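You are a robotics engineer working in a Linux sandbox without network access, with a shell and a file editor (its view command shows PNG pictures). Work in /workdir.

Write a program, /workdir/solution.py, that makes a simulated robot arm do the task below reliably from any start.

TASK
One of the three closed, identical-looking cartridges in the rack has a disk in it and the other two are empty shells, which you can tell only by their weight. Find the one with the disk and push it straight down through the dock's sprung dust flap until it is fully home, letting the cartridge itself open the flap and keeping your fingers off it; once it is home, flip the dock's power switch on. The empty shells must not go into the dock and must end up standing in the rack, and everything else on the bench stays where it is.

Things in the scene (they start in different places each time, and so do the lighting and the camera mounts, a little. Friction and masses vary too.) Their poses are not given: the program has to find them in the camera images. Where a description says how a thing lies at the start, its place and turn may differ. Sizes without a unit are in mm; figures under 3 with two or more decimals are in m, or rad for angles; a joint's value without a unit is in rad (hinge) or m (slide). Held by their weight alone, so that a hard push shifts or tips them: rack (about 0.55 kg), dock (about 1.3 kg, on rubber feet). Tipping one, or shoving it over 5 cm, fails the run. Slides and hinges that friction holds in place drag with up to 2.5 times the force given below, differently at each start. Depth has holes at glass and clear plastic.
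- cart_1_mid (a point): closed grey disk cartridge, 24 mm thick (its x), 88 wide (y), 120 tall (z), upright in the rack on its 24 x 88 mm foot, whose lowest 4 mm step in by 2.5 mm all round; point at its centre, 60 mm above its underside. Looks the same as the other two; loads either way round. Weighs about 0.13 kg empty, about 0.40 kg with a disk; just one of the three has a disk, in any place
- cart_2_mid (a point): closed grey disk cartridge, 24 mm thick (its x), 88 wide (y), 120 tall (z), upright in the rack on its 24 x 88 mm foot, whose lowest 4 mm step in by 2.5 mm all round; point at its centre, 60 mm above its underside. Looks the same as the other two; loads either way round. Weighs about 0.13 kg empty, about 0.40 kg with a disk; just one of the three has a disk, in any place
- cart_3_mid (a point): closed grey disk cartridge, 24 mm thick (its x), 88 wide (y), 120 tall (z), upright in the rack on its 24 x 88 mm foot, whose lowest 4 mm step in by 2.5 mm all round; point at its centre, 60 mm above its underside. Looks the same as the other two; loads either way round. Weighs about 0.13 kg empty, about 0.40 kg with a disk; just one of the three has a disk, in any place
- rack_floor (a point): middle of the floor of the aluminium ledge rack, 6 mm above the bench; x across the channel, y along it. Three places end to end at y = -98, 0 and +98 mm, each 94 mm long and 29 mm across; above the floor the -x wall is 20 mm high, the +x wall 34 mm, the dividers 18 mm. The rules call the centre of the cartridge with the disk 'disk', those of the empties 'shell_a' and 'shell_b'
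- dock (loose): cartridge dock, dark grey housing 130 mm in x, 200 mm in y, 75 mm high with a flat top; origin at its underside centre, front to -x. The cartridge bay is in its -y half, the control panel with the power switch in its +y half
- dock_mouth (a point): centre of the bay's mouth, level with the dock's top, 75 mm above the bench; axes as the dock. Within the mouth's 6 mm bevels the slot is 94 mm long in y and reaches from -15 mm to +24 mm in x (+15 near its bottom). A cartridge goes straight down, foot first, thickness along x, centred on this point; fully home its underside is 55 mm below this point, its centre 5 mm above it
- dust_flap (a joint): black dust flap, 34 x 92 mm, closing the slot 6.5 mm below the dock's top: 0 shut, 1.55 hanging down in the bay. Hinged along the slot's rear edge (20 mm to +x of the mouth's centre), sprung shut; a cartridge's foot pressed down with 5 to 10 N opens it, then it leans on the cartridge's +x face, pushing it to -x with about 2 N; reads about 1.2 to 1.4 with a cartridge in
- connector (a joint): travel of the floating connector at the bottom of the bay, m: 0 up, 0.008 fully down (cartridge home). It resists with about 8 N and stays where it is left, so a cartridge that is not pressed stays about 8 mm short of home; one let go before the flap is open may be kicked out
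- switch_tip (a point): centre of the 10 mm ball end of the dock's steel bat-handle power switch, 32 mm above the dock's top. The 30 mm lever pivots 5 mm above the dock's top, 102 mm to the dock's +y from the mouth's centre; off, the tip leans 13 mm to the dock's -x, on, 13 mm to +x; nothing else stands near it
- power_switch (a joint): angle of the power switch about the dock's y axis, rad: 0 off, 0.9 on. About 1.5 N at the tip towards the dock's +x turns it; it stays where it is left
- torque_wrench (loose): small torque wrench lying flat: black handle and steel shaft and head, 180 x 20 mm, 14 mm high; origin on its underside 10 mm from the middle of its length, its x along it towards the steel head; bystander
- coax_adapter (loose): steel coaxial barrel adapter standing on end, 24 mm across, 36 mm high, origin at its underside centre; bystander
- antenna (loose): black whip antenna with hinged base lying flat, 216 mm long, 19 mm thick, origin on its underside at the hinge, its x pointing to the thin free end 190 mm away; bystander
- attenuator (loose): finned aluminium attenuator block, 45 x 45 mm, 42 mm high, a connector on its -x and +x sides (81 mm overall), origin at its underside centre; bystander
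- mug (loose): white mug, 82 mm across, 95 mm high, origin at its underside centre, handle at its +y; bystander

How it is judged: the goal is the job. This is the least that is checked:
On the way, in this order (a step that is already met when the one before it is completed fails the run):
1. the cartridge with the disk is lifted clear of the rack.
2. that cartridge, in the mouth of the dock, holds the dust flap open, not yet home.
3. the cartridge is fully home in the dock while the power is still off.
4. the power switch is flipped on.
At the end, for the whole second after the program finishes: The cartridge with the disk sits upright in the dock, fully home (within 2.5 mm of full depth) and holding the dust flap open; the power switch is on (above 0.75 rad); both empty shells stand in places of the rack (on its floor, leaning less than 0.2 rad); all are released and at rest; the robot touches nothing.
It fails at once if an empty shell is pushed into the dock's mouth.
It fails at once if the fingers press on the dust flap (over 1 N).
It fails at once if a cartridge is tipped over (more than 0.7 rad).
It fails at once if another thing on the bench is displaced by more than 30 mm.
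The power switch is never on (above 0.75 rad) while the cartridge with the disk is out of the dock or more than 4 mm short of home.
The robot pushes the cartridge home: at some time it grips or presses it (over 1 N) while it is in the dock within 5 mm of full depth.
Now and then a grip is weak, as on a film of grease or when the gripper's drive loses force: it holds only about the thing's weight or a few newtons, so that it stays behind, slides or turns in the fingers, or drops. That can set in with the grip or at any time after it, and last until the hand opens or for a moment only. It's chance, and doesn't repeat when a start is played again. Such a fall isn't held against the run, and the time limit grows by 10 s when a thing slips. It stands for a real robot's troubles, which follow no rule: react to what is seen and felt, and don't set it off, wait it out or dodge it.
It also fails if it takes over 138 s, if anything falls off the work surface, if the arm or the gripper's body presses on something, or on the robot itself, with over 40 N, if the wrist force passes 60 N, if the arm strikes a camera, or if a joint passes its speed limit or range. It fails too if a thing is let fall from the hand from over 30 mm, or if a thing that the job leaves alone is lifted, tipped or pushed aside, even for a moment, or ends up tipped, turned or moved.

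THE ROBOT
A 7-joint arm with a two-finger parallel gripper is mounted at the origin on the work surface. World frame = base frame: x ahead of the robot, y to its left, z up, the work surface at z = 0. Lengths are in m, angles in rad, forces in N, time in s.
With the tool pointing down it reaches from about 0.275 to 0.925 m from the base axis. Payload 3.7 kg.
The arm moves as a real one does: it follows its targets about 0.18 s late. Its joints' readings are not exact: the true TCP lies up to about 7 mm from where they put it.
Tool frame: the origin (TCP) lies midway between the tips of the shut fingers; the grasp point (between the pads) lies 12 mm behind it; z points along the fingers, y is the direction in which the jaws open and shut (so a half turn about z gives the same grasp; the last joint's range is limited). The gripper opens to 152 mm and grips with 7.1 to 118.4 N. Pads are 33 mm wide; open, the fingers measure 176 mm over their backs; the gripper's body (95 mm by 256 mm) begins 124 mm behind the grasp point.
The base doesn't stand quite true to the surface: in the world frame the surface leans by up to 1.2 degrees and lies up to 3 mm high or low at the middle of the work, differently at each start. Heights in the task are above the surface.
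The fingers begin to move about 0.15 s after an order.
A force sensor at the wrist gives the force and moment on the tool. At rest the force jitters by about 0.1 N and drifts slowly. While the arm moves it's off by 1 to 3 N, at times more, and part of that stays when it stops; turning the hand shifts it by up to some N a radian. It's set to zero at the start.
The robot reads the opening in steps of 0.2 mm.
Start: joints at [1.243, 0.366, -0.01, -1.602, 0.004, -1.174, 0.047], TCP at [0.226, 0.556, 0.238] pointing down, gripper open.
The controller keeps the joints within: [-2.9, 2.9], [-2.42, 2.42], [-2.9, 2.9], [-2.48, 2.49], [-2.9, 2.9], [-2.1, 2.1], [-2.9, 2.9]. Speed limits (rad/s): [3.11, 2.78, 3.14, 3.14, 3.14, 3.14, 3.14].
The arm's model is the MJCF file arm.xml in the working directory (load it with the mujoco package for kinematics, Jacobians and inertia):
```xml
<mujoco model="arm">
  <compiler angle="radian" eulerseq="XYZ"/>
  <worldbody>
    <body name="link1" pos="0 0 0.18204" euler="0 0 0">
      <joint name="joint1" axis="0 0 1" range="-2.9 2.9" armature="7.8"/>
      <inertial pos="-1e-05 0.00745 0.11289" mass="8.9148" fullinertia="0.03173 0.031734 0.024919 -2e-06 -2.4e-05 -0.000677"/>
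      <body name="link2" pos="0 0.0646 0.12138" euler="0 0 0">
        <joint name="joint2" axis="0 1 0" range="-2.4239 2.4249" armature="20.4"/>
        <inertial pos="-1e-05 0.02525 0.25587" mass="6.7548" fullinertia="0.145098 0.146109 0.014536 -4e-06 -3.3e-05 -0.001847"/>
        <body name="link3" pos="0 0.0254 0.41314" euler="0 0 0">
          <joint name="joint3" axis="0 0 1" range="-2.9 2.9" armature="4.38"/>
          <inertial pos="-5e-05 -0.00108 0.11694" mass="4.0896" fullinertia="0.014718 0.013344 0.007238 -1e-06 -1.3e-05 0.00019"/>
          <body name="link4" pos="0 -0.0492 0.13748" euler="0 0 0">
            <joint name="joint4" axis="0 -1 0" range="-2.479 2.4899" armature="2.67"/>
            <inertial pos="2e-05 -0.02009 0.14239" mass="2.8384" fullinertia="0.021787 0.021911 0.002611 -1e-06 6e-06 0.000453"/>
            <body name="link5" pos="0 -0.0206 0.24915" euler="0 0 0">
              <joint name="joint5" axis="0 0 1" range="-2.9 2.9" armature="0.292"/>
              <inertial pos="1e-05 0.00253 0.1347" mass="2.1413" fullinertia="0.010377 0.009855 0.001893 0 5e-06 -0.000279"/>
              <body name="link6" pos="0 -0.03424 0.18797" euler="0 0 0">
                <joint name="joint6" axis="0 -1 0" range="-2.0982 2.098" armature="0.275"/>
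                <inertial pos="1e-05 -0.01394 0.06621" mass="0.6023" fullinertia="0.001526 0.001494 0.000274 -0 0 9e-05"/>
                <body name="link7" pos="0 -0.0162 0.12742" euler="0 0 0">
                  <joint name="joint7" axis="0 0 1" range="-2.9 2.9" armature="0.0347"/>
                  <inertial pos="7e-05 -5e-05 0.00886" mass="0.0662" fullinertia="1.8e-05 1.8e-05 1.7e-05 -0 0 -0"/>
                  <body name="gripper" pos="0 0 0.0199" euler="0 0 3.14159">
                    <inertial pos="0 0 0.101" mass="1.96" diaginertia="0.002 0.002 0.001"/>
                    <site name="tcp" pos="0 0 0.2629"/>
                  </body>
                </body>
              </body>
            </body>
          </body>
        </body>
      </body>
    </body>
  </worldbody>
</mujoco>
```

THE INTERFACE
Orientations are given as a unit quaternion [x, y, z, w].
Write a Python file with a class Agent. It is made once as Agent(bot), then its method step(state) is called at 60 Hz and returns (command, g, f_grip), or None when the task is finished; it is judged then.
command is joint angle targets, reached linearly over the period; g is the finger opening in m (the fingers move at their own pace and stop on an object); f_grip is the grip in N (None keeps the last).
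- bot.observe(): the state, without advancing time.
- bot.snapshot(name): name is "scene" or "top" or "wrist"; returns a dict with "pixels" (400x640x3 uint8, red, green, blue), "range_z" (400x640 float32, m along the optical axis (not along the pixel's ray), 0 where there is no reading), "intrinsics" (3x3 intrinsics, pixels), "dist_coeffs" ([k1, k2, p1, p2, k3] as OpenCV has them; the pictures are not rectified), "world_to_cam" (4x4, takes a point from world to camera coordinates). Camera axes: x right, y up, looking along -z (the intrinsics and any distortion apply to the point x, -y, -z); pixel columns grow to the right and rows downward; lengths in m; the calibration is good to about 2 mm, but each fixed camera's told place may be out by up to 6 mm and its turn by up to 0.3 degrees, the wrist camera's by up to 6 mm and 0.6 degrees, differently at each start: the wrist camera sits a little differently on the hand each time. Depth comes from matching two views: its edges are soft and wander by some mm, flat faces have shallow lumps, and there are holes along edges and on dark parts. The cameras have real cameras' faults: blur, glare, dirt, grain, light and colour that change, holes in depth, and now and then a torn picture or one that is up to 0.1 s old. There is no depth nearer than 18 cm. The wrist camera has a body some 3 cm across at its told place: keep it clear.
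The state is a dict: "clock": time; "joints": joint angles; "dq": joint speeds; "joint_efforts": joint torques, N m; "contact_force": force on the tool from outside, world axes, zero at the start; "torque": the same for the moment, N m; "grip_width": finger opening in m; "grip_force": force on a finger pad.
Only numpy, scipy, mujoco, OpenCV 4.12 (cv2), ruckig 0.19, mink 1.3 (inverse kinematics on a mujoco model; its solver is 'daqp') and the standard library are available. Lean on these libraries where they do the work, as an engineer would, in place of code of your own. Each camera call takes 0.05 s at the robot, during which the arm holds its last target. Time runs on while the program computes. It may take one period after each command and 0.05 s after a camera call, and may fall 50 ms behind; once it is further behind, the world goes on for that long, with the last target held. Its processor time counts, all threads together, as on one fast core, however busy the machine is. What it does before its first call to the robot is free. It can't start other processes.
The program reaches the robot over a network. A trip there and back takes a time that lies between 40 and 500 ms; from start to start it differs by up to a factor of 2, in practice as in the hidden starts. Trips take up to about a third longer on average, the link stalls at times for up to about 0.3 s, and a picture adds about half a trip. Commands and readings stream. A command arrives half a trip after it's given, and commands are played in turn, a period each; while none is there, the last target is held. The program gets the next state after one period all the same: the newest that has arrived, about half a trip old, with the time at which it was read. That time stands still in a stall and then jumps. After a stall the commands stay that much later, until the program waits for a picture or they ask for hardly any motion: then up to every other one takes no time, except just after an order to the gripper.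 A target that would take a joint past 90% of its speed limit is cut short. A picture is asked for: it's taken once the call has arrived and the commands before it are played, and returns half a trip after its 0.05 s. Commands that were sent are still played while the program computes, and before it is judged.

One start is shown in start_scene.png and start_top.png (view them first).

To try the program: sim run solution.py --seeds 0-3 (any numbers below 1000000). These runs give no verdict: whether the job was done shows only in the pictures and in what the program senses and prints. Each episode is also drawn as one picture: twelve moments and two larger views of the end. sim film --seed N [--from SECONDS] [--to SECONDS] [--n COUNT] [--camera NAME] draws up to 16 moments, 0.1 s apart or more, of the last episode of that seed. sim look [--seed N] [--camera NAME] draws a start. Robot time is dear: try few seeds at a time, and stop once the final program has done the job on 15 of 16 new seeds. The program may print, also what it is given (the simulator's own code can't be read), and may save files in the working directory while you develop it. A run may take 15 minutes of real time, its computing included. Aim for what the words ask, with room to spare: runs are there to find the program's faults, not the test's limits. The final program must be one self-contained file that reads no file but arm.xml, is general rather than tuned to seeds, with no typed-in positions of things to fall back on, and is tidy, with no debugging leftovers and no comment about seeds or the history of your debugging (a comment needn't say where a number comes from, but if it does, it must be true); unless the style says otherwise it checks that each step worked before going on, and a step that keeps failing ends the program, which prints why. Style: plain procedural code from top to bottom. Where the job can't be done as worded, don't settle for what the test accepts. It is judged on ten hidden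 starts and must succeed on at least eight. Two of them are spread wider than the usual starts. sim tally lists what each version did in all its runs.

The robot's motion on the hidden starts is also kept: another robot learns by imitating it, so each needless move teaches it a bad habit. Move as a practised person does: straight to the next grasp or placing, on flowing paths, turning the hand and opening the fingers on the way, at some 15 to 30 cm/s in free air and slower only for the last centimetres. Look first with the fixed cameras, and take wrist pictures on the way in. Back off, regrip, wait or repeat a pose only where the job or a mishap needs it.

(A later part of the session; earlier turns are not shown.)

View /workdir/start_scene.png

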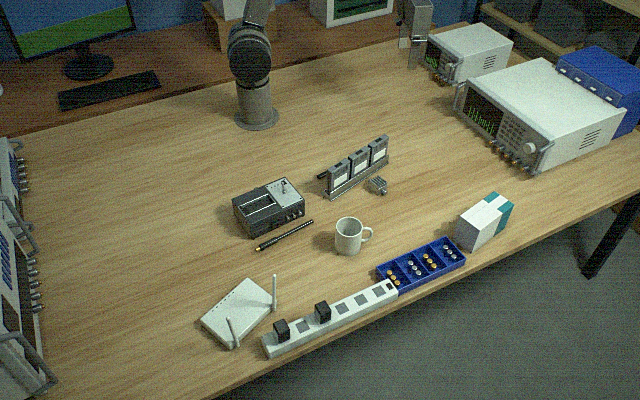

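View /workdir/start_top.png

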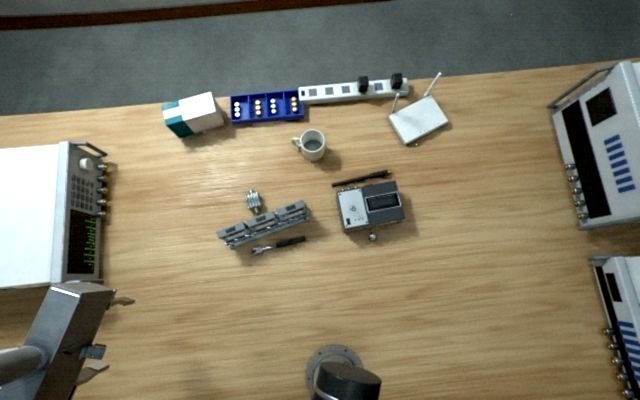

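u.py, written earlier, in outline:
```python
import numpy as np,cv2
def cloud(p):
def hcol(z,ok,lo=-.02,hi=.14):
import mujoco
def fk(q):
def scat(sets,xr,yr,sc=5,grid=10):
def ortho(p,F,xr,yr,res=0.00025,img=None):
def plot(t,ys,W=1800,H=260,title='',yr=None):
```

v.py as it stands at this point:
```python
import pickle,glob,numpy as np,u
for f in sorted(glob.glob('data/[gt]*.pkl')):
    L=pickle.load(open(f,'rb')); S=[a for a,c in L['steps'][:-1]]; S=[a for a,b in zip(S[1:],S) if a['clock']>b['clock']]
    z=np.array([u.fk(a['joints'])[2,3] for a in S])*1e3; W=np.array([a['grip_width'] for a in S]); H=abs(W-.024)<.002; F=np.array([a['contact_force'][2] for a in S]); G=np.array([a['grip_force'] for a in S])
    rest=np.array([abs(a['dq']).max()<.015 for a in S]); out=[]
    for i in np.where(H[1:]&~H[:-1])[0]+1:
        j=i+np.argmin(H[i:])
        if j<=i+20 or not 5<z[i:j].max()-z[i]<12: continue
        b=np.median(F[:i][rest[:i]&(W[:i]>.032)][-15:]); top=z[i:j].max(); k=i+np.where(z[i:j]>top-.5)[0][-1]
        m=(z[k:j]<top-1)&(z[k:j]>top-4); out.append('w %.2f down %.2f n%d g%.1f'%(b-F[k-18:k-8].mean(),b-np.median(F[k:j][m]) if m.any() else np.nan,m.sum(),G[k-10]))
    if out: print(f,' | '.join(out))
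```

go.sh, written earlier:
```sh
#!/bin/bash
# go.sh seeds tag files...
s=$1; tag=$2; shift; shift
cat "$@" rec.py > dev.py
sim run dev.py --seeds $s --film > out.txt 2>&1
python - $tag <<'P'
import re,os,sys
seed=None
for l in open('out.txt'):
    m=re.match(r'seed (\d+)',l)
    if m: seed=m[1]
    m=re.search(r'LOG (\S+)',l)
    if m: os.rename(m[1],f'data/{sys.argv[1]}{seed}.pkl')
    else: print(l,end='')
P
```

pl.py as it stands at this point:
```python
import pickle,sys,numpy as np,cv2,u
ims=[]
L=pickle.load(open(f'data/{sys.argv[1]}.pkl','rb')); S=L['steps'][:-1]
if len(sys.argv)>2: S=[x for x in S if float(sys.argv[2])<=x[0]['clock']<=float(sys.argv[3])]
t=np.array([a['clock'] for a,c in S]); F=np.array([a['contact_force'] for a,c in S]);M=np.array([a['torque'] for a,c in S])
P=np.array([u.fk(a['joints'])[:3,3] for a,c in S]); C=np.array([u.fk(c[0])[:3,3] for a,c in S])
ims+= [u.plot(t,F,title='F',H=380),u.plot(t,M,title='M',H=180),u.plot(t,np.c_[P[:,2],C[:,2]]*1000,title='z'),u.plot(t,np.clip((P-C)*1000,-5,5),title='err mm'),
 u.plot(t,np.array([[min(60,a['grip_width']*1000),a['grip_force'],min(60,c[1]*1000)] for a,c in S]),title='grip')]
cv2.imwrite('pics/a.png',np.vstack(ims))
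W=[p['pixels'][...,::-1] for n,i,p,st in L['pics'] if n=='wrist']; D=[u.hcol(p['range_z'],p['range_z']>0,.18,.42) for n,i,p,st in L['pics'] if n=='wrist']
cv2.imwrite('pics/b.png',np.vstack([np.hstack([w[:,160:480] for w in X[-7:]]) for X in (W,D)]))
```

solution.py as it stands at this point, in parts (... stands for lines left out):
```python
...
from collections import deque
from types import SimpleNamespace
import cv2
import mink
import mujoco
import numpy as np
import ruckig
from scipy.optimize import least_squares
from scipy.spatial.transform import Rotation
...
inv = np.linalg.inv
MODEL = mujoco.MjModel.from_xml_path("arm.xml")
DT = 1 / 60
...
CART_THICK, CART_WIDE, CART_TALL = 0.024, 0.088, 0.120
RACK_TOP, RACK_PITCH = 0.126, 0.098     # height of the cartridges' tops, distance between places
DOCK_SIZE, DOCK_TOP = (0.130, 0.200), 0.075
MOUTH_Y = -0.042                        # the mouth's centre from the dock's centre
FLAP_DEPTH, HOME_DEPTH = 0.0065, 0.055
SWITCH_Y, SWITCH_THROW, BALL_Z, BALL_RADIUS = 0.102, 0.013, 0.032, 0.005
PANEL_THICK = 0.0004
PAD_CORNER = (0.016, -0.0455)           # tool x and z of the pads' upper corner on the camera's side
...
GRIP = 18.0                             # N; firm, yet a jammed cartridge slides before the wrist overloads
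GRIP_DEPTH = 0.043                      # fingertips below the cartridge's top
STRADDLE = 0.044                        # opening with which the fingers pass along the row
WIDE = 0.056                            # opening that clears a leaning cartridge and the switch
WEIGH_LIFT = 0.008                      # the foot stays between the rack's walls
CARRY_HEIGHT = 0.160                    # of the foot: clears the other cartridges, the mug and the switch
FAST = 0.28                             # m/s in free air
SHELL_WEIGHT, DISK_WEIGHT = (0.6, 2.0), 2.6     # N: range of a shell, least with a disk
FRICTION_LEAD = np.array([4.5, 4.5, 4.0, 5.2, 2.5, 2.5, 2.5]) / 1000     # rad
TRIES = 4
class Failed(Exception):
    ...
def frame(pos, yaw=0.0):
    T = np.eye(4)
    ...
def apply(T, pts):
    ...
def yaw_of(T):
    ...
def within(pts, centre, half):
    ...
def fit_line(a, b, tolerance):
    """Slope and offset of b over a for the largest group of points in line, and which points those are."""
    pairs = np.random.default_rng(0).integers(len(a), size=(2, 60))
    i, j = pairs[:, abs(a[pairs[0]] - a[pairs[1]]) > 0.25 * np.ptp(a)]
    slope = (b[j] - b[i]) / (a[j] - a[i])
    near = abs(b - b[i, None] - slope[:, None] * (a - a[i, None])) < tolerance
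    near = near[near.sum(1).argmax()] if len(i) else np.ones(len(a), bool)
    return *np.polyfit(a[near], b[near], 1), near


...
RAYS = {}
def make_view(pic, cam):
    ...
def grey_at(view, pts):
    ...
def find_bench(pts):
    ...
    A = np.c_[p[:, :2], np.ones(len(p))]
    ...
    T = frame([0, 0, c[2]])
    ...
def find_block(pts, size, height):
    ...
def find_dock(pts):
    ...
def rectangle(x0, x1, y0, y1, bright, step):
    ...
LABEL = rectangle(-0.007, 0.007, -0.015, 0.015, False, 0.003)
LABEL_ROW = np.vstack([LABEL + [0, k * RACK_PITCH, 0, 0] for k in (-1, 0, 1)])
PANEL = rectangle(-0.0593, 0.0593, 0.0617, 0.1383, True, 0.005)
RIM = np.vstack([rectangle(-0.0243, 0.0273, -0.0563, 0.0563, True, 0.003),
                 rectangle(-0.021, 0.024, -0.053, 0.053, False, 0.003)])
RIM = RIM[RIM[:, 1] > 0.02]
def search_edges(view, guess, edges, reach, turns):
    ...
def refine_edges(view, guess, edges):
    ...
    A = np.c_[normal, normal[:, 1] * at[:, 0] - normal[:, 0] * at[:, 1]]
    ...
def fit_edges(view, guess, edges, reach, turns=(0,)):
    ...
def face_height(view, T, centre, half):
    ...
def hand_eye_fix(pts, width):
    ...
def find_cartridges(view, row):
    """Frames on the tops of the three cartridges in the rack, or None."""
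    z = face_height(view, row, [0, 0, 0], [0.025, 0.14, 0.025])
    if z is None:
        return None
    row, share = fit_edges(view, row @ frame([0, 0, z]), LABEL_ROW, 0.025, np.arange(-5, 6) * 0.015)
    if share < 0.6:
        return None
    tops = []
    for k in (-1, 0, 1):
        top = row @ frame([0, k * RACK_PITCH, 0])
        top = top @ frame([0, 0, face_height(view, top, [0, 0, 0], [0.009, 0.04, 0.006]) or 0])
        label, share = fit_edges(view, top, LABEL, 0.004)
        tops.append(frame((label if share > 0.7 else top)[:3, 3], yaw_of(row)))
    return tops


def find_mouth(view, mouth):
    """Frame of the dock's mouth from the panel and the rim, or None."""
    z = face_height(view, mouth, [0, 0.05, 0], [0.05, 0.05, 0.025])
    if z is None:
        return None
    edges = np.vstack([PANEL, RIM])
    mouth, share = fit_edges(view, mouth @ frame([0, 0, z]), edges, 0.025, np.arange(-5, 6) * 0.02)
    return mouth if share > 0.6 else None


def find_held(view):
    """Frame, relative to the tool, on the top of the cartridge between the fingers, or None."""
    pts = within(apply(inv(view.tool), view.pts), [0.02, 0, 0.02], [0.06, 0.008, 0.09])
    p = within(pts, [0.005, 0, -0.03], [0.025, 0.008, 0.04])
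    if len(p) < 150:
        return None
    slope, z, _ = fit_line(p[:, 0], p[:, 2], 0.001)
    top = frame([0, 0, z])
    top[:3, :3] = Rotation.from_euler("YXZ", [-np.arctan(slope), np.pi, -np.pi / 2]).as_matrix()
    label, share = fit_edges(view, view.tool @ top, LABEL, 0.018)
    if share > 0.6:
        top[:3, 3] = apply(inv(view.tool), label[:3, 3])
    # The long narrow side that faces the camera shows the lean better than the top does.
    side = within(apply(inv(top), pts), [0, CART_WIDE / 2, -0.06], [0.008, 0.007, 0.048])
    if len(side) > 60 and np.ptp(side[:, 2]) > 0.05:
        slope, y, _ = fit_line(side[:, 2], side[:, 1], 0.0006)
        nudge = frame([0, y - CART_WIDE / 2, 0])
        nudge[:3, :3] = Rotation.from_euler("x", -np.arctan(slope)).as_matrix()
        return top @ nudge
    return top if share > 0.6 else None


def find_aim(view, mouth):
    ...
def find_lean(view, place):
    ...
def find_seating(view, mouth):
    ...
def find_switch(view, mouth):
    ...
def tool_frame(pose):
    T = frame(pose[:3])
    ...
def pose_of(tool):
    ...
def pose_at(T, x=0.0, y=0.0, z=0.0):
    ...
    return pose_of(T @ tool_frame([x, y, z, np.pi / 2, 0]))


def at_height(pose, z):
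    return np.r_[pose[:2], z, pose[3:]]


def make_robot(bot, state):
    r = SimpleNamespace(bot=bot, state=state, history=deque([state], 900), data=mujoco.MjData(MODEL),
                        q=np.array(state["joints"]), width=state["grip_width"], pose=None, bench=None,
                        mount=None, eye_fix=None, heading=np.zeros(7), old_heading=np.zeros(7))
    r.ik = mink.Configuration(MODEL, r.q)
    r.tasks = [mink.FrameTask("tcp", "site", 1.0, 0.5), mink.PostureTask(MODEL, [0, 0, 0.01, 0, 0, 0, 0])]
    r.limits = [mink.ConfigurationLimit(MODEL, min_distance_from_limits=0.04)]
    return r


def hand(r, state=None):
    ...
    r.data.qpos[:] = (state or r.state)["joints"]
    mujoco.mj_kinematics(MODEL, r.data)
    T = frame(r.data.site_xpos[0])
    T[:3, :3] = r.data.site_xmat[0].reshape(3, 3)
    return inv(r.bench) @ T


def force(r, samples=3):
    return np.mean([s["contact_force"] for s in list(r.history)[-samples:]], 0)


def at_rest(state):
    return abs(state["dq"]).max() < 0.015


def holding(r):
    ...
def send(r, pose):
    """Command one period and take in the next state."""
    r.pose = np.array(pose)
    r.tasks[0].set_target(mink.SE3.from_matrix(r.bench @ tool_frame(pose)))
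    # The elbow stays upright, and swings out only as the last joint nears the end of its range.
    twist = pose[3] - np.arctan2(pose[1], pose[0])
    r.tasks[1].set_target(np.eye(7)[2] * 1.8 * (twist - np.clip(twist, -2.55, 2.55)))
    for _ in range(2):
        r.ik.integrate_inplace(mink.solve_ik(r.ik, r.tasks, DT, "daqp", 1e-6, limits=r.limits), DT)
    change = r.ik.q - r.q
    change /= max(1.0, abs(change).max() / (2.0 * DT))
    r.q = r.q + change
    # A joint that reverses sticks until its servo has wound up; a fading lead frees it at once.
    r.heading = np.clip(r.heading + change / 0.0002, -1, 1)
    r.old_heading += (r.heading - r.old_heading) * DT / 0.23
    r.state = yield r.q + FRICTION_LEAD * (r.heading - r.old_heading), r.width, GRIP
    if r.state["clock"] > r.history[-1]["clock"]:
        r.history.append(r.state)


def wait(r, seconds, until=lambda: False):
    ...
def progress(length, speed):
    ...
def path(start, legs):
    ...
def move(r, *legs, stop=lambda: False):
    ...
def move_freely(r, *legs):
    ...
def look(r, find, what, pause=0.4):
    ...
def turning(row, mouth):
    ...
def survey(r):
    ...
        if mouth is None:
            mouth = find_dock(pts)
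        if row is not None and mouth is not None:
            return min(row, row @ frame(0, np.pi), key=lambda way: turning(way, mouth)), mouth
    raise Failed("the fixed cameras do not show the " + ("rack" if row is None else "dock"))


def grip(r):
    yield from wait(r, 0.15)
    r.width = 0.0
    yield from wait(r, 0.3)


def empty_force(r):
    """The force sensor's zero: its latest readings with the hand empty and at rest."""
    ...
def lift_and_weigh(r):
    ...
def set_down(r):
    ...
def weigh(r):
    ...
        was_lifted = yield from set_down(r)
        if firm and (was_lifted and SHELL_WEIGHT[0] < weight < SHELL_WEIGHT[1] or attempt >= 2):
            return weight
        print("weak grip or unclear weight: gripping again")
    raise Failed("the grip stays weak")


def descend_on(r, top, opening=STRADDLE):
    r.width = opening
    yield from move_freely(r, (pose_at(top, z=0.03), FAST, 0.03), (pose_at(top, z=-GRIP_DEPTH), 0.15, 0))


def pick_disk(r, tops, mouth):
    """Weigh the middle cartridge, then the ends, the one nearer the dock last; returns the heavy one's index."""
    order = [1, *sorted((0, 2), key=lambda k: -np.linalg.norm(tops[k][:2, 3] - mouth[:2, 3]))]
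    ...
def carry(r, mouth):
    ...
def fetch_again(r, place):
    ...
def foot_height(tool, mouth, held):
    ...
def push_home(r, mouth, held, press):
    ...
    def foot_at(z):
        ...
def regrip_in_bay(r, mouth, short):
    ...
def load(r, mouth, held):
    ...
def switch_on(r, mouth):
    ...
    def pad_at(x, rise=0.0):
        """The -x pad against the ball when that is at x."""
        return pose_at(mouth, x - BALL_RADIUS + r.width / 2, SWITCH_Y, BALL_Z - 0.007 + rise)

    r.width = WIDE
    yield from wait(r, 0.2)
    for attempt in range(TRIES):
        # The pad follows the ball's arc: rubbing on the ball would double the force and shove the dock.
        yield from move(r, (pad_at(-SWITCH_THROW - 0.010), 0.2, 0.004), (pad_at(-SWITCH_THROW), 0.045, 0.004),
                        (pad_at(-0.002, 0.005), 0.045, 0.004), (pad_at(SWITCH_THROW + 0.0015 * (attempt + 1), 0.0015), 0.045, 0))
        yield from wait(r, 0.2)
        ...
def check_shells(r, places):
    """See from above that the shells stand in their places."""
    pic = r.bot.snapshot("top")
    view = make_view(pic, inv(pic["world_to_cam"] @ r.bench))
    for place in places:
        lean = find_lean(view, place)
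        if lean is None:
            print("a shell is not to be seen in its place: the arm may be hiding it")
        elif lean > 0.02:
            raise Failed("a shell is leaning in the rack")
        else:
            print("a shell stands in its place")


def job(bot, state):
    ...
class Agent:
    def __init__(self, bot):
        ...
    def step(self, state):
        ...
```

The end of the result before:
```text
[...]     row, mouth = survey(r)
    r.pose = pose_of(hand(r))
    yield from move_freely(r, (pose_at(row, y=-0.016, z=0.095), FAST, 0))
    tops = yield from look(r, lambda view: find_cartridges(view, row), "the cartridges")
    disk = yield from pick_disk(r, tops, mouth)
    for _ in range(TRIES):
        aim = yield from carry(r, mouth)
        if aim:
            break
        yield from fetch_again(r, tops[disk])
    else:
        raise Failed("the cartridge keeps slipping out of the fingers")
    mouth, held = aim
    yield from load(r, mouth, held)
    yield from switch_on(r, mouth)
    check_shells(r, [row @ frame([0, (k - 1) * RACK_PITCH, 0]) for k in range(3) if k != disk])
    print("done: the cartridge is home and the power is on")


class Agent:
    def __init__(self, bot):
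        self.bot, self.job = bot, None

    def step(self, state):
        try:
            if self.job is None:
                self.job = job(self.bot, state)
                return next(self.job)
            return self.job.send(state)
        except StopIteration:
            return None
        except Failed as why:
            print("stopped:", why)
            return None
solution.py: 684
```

```bash
cd /workdir; python - <<'E'
s=open('solution.py').read()
def rep(a,b):
    global s
    assert s.count(a)==1,a
    s=s.replace(a,b)
rep("in line, and which points those are.","that lie in line.".replace("that lie ","that lie ",1))
rep("return *np.polyfit(a[near], b[near], 1), near","return np.polyfit(a[near], b[near], 1)")
rep("slope, z, _ = fit_line","slope, z = fit_line"); rep("slope, y, _ = fit_line","slope, y = fit_line")
rep("    if share < 0.6:\n        return None","    if share < 0.45:\n        return None")
rep("return mouth if share > 0.6 else None","return mouth if share > 0.5 else None")
rep("""        yield from move(r, (pad_at(-SWITCH_THROW - 0.010), 0.2, 0.004), (pad_at(-SWITCH_THROW), 0.045, 0.004),
                        (pad_at(-0.002, 0.005), 0.045, 0.004), (pad_at(SWITCH_THROW + 0.0015 * (attempt + 1), 0.0015), 0.045, 0))
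""","""        end = SWITCH_THROW + 0.0015 * (attempt + 1)
        yield from move(r, (pad_at(-SWITCH_THROW - 0.010), 0.2, 0.004), (pad_at(-SWITCH_THROW), 0.045, 0.004),
                        (pad_at(-0.002, 0.005), 0.045, 0.004), (pad_at(end, 0.0015), 0.045, 0))
""")
rep("a fading lead frees it at once.","a fading lead frees it sooner.")
rep("RAYS = {}\n","RAYS = {}       # each camera's pixel rays, by its intrinsics\n")
rep("def make_robot(bot, state):\n",'def make_robot(bot, state):\n    """All that the steps share: the link, recent readings, the commands in force, the IK and the calibration."""\n')
rep("def force(r, samples=3):\n",'def force(r, samples=3):\n    """Mean of the newest force readings."""\n')
rep("def grip(r):\n",'def grip(r):\n    """Close the fingers as the arm arrives."""\n')
rep("def descend_on(r, top, opening=STRADDLE):\n",'def descend_on(r, top, opening=STRADDLE):\n    """Come down astride a cartridge, narrowing the fingers on the way."""\n')
open('solution.py','w').write(s)
E
grep -n "largest group" solution.py; awk 'length>120{print FNR}' solution.py; sim run solution.py --seeds 100-107 --film | grep -v "a shell stands"
```

```text
74:    """Slope and offset of b over a for the largest group of points that lie in line."""
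seed 100: ran (26.02 s, 0.17 s of it while the program computed)
  peaks (forces smoothed over 0.04 s; joint_speed as a share of its limit): {'wrist_N': 10.08, 'joint_speed': 0.28}
  printed:
    cartridge weighs 1.07 N
    cartridge weighs 1.29 N
    cartridge weighs 3.98 N
    cartridge is -0.3 mm short of home
    switch tip is at 13.1 mm
    done: the cartridge is home and the power is on
seed 101: ran (30.42 s, 0.17 s of it while the program computed)
  peaks (forces smoothed over 0.04 s; joint_speed as a share of its limit): {'wrist_N': 32.93, 'joint_speed': 0.26}
  printed:
    cartridge weighs 1.64 N
    cartridge weighs 1.77 N
    cartridge weighs 3.86 N
    cartridge is 0.2 mm short of home
    switch tip is at 12.7 mm
    done: the cartridge is home and the power is on
seed 102: ran (26.47 s, 0.07 s of it while the program computed)
  peaks (forces smoothed over 0.04 s; joint_speed as a share of its limit): {'wrist_N': 18.19, 'joint_speed': 0.24}
  printed:
    cartridge weighs 1.09 N
    cartridge weighs 1.56 N
    cartridge weighs 3.92 N
    cartridge is -0.0 mm short of home
    switch tip is at 13.1 mm
    done: the cartridge is home and the power is on
seed 103: ran (24.22 s, 0.09 s of it while the program computed)
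  peaks (forces smoothed over 0.04 s; joint_speed as a share of its limit): {'wrist_N': 34.92, 'joint_speed': 0.3}
  printed:
    cartridge weighs 1.42 N
    cartridge weighs 4.03 N
    cartridge is 0.5 mm short of home
    switch tip is at 13.0 mm
    done: the cartridge is home and the power is on
seed 104: ran (25.44 s, 0.09 s of it while the program computed)
  peaks (forces smoothed over 0.04 s; joint_speed as a share of its limit): {'wrist_N': 27.5, 'joint_speed': 0.24}
  printed:
    cartridge weighs 1.53 N
    cartridge weighs 1.42 N
    cartridge weighs 4.21 N
    cartridge is -0.5 mm short of home
    switch tip is at 12.7 mm
    done: the cartridge is home and the power is on
seed 105: ran (21.52 s, 0.1 s of it while the program computed)
  peaks (forces smoothed over 0.04 s; joint_speed as a share of its limit): {'wrist_N': 21.88, 'joint_speed': 0.26}
  printed:
    cartridge weighs 3.69 N
    cartridge is -0.2 mm short of home
    switch tip is at 12.9 mm
    done: the cartridge is home and the power is on
seed 106: ran (20.52 s, 0.08 s of it while the program computed)
  peaks (forces smoothed over 0.04 s; joint_speed as a share of its limit): {'wrist_N': 23.88, 'joint_speed': 0.26}
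  printed:
    cartridge weighs 3.74 N
    cartridge is -0.0 mm short of home
    switch tip is at 13.0 mm
    a shell is not to be seen in its place: the arm may be hiding it
    done: the cartridge is home and the power is on
seed 107: ran (29.12 s, 0.14 s of it while the program computed)
  peaks (forces smoothed over 0.04 s; joint_speed as a share of its limit): {'wrist_N': 10.39, 'joint_speed': 0.26}
  printed:
    cartridge weighs 1.50 N
    cartridge weighs 1.36 N
    cartridge weighs 3.91 N
    cartridge is -0.8 mm short of home
    switch tip is at 13.1 mm
    done: the cartridge is home and the power is on
seed 100 drawn, picture: /workdir/pics/film_47_100.png
seed 101 drawn, picture: /workdir/pics/film_47_101.png
seed 102 drawn, picture: /workdir/pics/film_47_102.png
seed 103 drawn, picture: /workdir/pics/film_47_103.png
seed 104 drawn, picture: /workdir/pics/film_47_104.png
seed 105 drawn, picture: /workdir/pics/film_47_105.png
seed 106 drawn, picture: /workdir/pics/film_47_106.png
seed 107 drawn, picture: /workdir/pics/film_47_107.png
8 run
```

```bash
cd /workdir; cat > ends.py <<'E'
import sys,cv2,numpy as np
T=[]
for f in sys.argv[1:]:
    im=cv2.imread(f); a=im[675:]; t=np.hstack([a[150:,130:470],cv2.resize(a[110:330,680:1120],(600,300))]); cv2.putText(t,f[-7:-4],(5,20),0,.7,(0,0,255),2); T.append(t)
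cv2.imwrite('pics/b.png',np.vstack([np.hstack(T[i:i+2]) for i in range(0,len(T),2)]))
E
python ends.py pics/film_47_10?.png
```

View /workdir/pics/b.png

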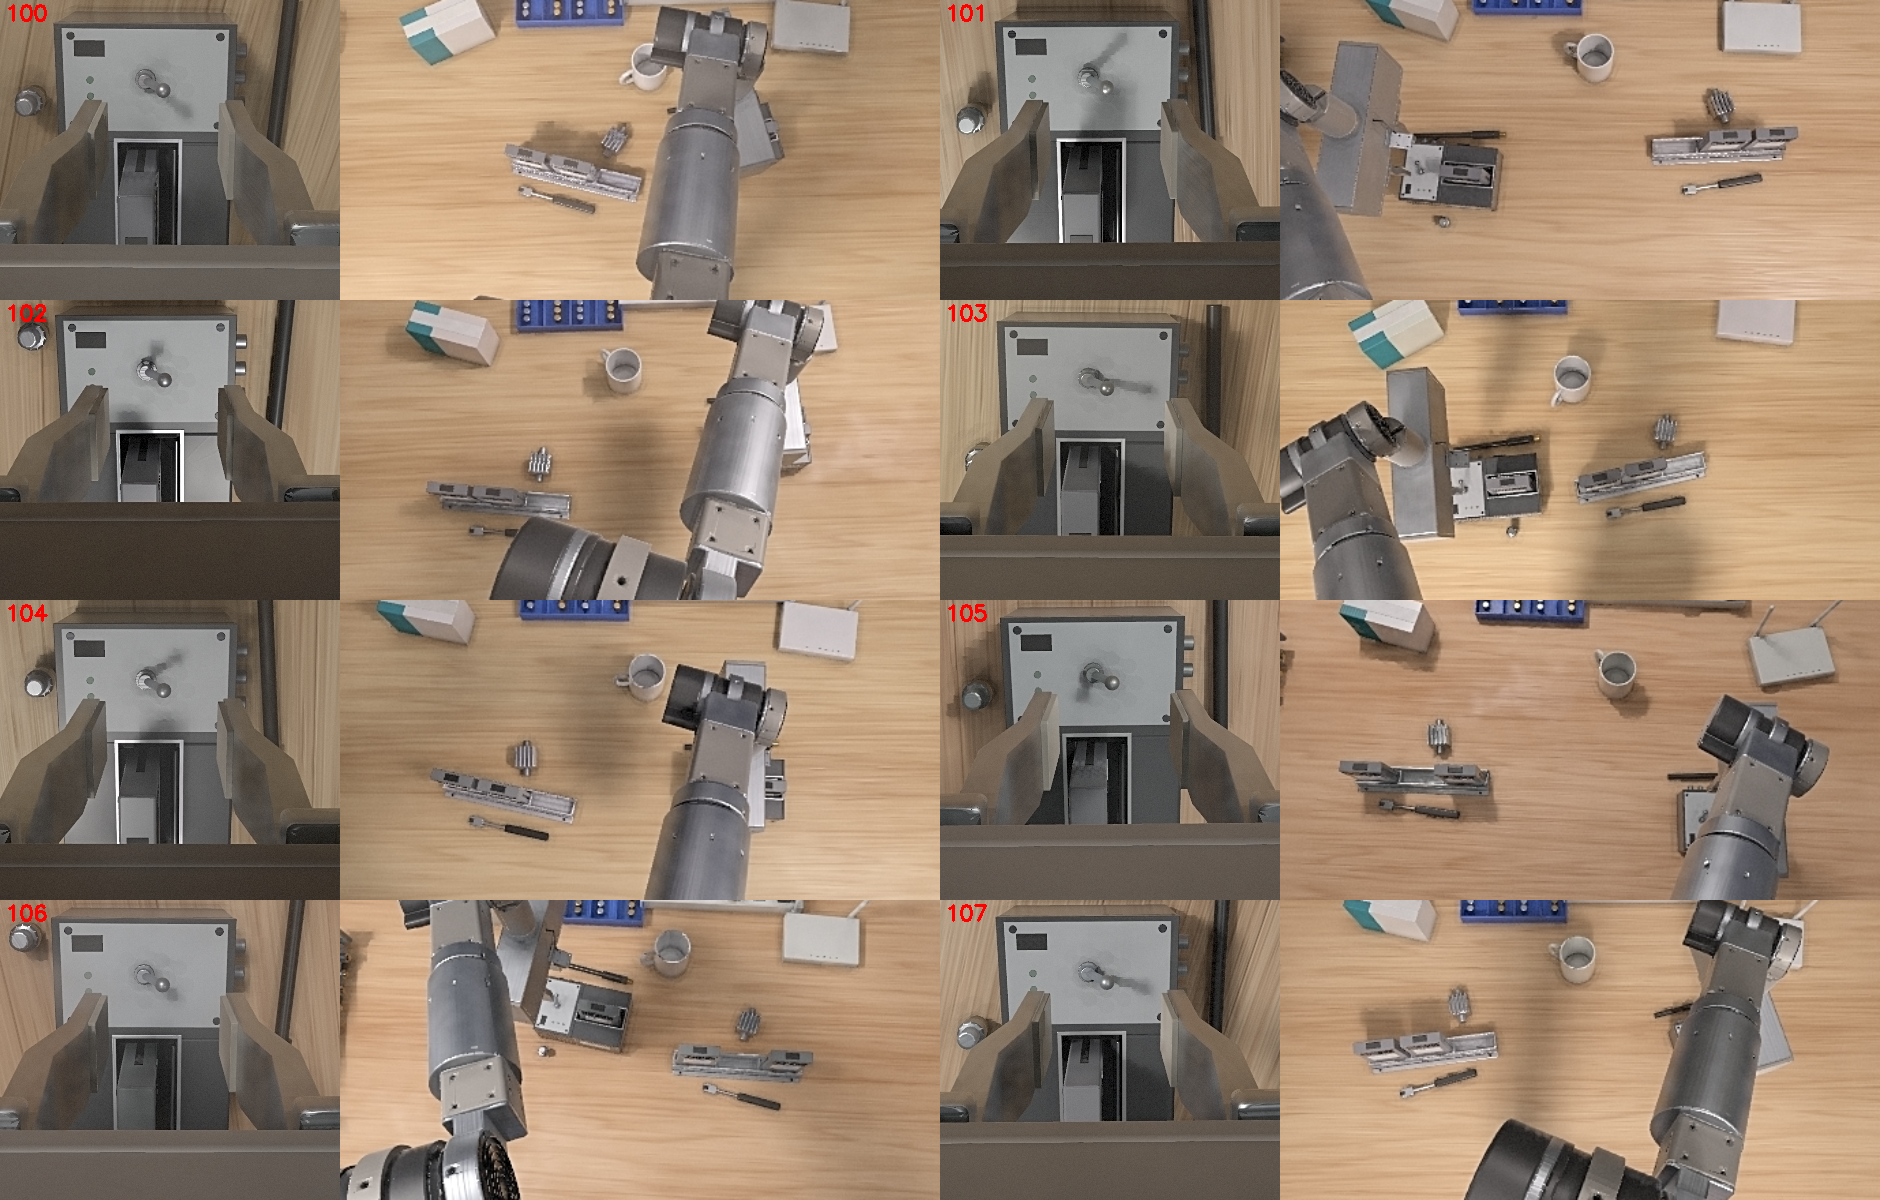

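```bash
cd /workdir; cat > v.py <<'E'
from solution import *
import u,pickle
out=[]
for tag in ['g%d'%s for s in [4,5,6,8,9,10,11,12,13,14,15,16,17,18,19]]+['t22','t23']:
    L,R,D,V=u.views(tag); M=find_mouth(V[1],D); h=find_held(V[1]); v=V[2]
    sl=[find_bench(x.pts)[:3,2]@M[:3,1] for x in V[1:3]]
    Fz=L['steps'][v.i+2][0]['contact_force'][2]; sh=find_seating(v,M); pred=foot_height(v.tool,M,h)+HOME_DEPTH
    o=[Fz,sh*1e3,(sh-.085*sl[1])*1e3,pred*1e3,(pred-.075*sl[0])*1e3]; out.append(o); print(tag,np.round(o,2),np.degrees(sl).round(2))
o=np.array(out); o=o[o[:,0]>14]; print(o.mean(0).round(2),o.std(0).round(2))
E
python v.py
```

```text
g4 [22.25 -0.03 -0.16  0.04 -0.06] [0.08 0.09]
g5 [18.07 -0.06 -0.3  -0.05 -0.25] [0.15 0.16]
g6 [27.73 -0.26 -0.05  0.09  0.29] [-0.15 -0.14]
g8 [26.88 -0.36 -0.27 -0.31 -0.2 ] [-0.08 -0.06]
g9 [11.95 -0.73 -0.1  -0.14  0.41] [-0.42 -0.42]
g10 [16.51 -0.17 -0.17 -0.03 -0.03] [-0. -0.]
g11 [27.75 -0.35 -0.14 -0.    0.2 ] [-0.16 -0.14]
g12 [33.15  0.5  -0.22  0.54 -0.08] [0.47 0.49]
g13 [23.08 -0.21 -0.19  0.21  0.23] [-0.01 -0.01]
g14 [27.36 -0.15  0.05  0.23  0.41] [-0.14 -0.13]
g15 [36.31  0.57 -0.17  0.52 -0.11] [0.48 0.5 ]
g16 [31.93  0.08  0.06  0.64  0.67] [-0.02  0.01]
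g17 [ 3.122e+01 -2.600e-01 -1.100e-01 -1.000e-02  1.400e-01] [-0.11 -0.11]
g18 [20.02  0.15 -0.26  0.3  -0.05] [0.26 0.28]
g19 [ 3.426e+01 -4.000e-01 -2.100e-01 -1.000e-02  1.700e-01] [-0.14 -0.13]
t22 [14.5  -0.28 -0.02 -0.15  0.1 ] [-0.19 -0.17]
t23 [ 8.6   0.07 -0.23  0.04 -0.22] [0.2  0.21]
[26.07 -0.08 -0.14  0.13  0.09] [6.53 0.29 0.11 0.26 0.24]
```

```bash
cd /workdir; sim run solution.py --seeds 108-115 --film > out.txt; grep -v drawn out.txt; python ends.py $(grep drawn out.txt | sed 's/.*picture: //')
```

View /workdir/pics/b.png

```text
seed 108: ran (27.59 s, 0.17 s of it while the program computed)
  peaks (forces smoothed over 0.04 s; joint_speed as a share of its limit): {'wrist_N': 25.95, 'joint_speed': 0.24}
  printed:
    cartridge weighs 1.31 N
    cartridge weighs 0.97 N
    cartridge weighs 3.67 N
    cartridge is -0.5 mm short of home
    switch tip is at 12.7 mm
    a shell stands in its place
    a shell stands in its place
    done: the cartridge is home and the power is on
seed 109: ran (26.42 s, 0.08 s of it while the program computed)
  peaks (forces smoothed over 0.04 s; joint_speed as a share of its limit): {'wrist_N': 16.01, 'joint_speed': 0.23}
  printed:
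    cartridge weighs 0.96 N
    cartridge weighs 4.52 N
    cartridge is -0.7 mm short of home
    switch tip is at 12.8 mm
    a shell stands in its place
    a shell stands in its place
    done: the cartridge is home and the power is on
seed 110: ran (25.46 s, 0.09 s of it while the program computed)
  peaks (forces smoothed over 0.04 s; joint_speed as a share of its limit): {'wrist_N': 12.96, 'joint_speed': 0.26}
  printed:
    cartridge weighs 1.66 N
    cartridge weighs 4.01 N
    cartridge is -0.5 mm short of home
    switch tip is at 13.0 mm
    a shell stands in its place
    a shell stands in its place
    done: the cartridge is home and the power is on
seed 111: ran (26.64 s, 0.17 s of it while the program computed)
  peaks (forces smoothed over 0.04 s; joint_speed as a share of its limit): {'wrist_N': 15.2, 'joint_speed': 0.24}
  printed:
    cartridge weighs 1.20 N
    cartridge weighs 1.44 N
    cartridge weighs 4.50 N
    cartridge is -0.9 mm short of home
    switch tip is at 12.5 mm
    a shell stands in its place
    a shell stands in its place
    done: the cartridge is home and the power is on
seed 112: ran (25.65 s, 0.07 s of it while the program computed)
  peaks (forces smoothed over 0.04 s; joint_speed as a share of its limit): {'wrist_N': 23.86, 'joint_speed': 0.22}
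  printed:
    cartridge weighs 1.01 N
    cartridge weighs 1.54 N
    cartridge weighs 3.81 N
    cartridge is -0.1 mm short of home
    switch tip is at 12.9 mm
    a shell stands in its place
    a shell stands in its place
    done: the cartridge is home and the power is on
seed 113: ran (20.22 s, 0.09 s of it while the program computed)
  peaks (forces smoothed over 0.04 s; joint_speed as a share of its limit): {'wrist_N': 36.89, 'joint_speed': 0.25}
  printed:
    cartridge weighs 3.52 N
    cartridge is 0.0 mm short of home
    switch tip is at 14.0 mm
    a shell stands in its place
    a shell stands in its place
    done: the cartridge is home and the power is on
seed 114: ran (26.15 s, 0.08 s of it while the program computed)
  peaks (forces smoothed over 0.04 s; joint_speed as a share of its limit): {'wrist_N': 32.23, 'joint_speed': 0.27}
  printed:
    cartridge weighs 1.45 N
    cartridge weighs 3.39 N
    cartridge is -0.7 mm short of home
    switch tip is at 12.7 mm
    a shell stands in its place
    a shell stands in its place
    done: the cartridge is home and the power is on
seed 115: ran (28.81 s, 0.09 s of it while the program computed)
  peaks (forces smoothed over 0.04 s; joint_speed as a share of its limit): {'wrist_N': 30.5, 'joint_speed': 0.27}
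  printed:
    cartridge weighs 1.25 N
    cartridge weighs 1.43 N
    cartridge weighs 4.31 N
    cartridge is -0.8 mm short of home
    switch tip is at 12.7 mm
    a shell stands in its place
    a shell stands in its place
    done: the cartridge is home and the power is on
8 run
```

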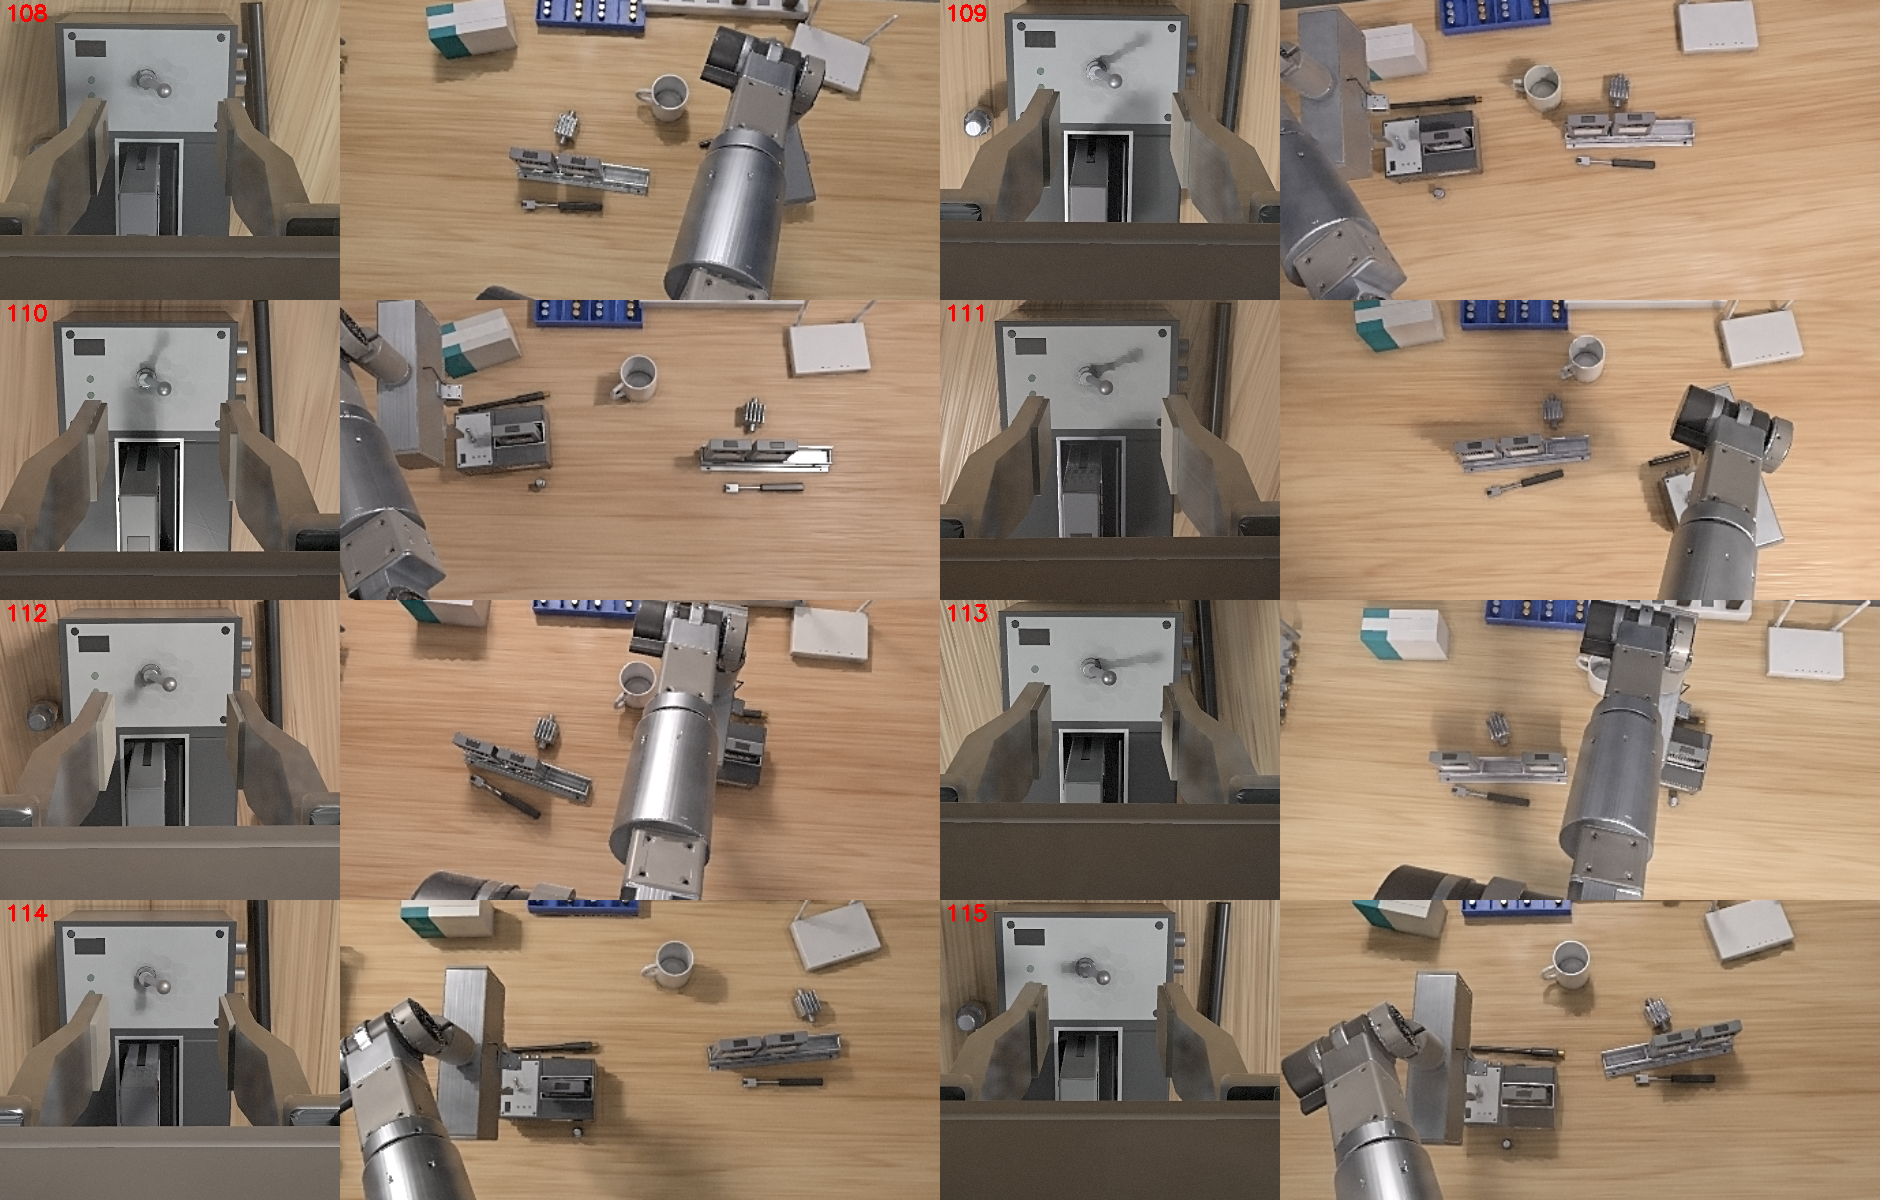

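```bash
cd /workdir; sim tally | cut -c1-220; mkdir -p dev && mv core.py dev.py diag.py ends.py exp?.py go.sh grab.py inj.py js.py lat.py mode.py out.txt pl.py rec.py u.py v.py data dev/; rm -rf __pycache__; ls; grep -n -i "seed\|open(\|pickle" solution.py
```

```text
versions 1-3: 9 runs
version 4, dev.py: 4 runs, on seeds 0-3; peak wrist force 54 N, highest fall 0 mm, largest shift of a thing to be left alone 0 mm
version 5, dev.py: 8 runs, on seeds 4-11; peak wrist force 28 N, highest fall 0 mm, largest shift of a thing to be left alone 0 mm
version 6, dev.py: 8 runs, on seeds 12-19; peak wrist force 37 N, highest fall 0 mm, largest shift of a thing to be left alone 0 mm
version 7, dev.py: 1 runs, on seeds 20; peak wrist force 34 N, highest fall 8 mm, largest shift of a thing to be left alone 0 mm
version 8, dev.py: 1 runs, on seeds 21; peak wrist force 30 N, highest fall 0 mm, largest shift of a thing to be left alone 0 mm
version 9, dev.py: 1 runs, on seeds 22; peak wrist force 16 N, highest fall 0 mm, largest shift of a thing to be left alone 0 mm
version 10, dev.py: 1 runs, on seeds 23; peak wrist force 10 N, highest fall 0 mm, largest shift of a thing to be left alone 0 mm
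version 11, dev.py: 1 runs, on seeds 24; peak wrist force 10 N, highest fall 7 mm, largest shift of a thing to be left alone 0 mm
version 12, dev.py: 1 runs, on seeds 25; peak wrist force 20 N, highest fall 2 mm, largest shift of a thing to be left alone 0 mm
version 13, dev.py: 2 runs, on seeds 26-27; peak wrist force 10 N, highest fall 12 mm, largest shift of a thing to be left alone 0 mm
version 14, dev.py: 2 runs, on seeds 26-27; peak wrist force 35 N, highest fall 5 mm, largest shift of a thing to be left alone 0 mm
version 15, solution.py as it stands: 16 runs, on seeds 100-115; peak wrist force 37 N, highest fall 0 mm, largest shift of a thing to be left alone 0 mm
arm.xml
dev
pics
solution.py
start_scene.png
start_top.png
```

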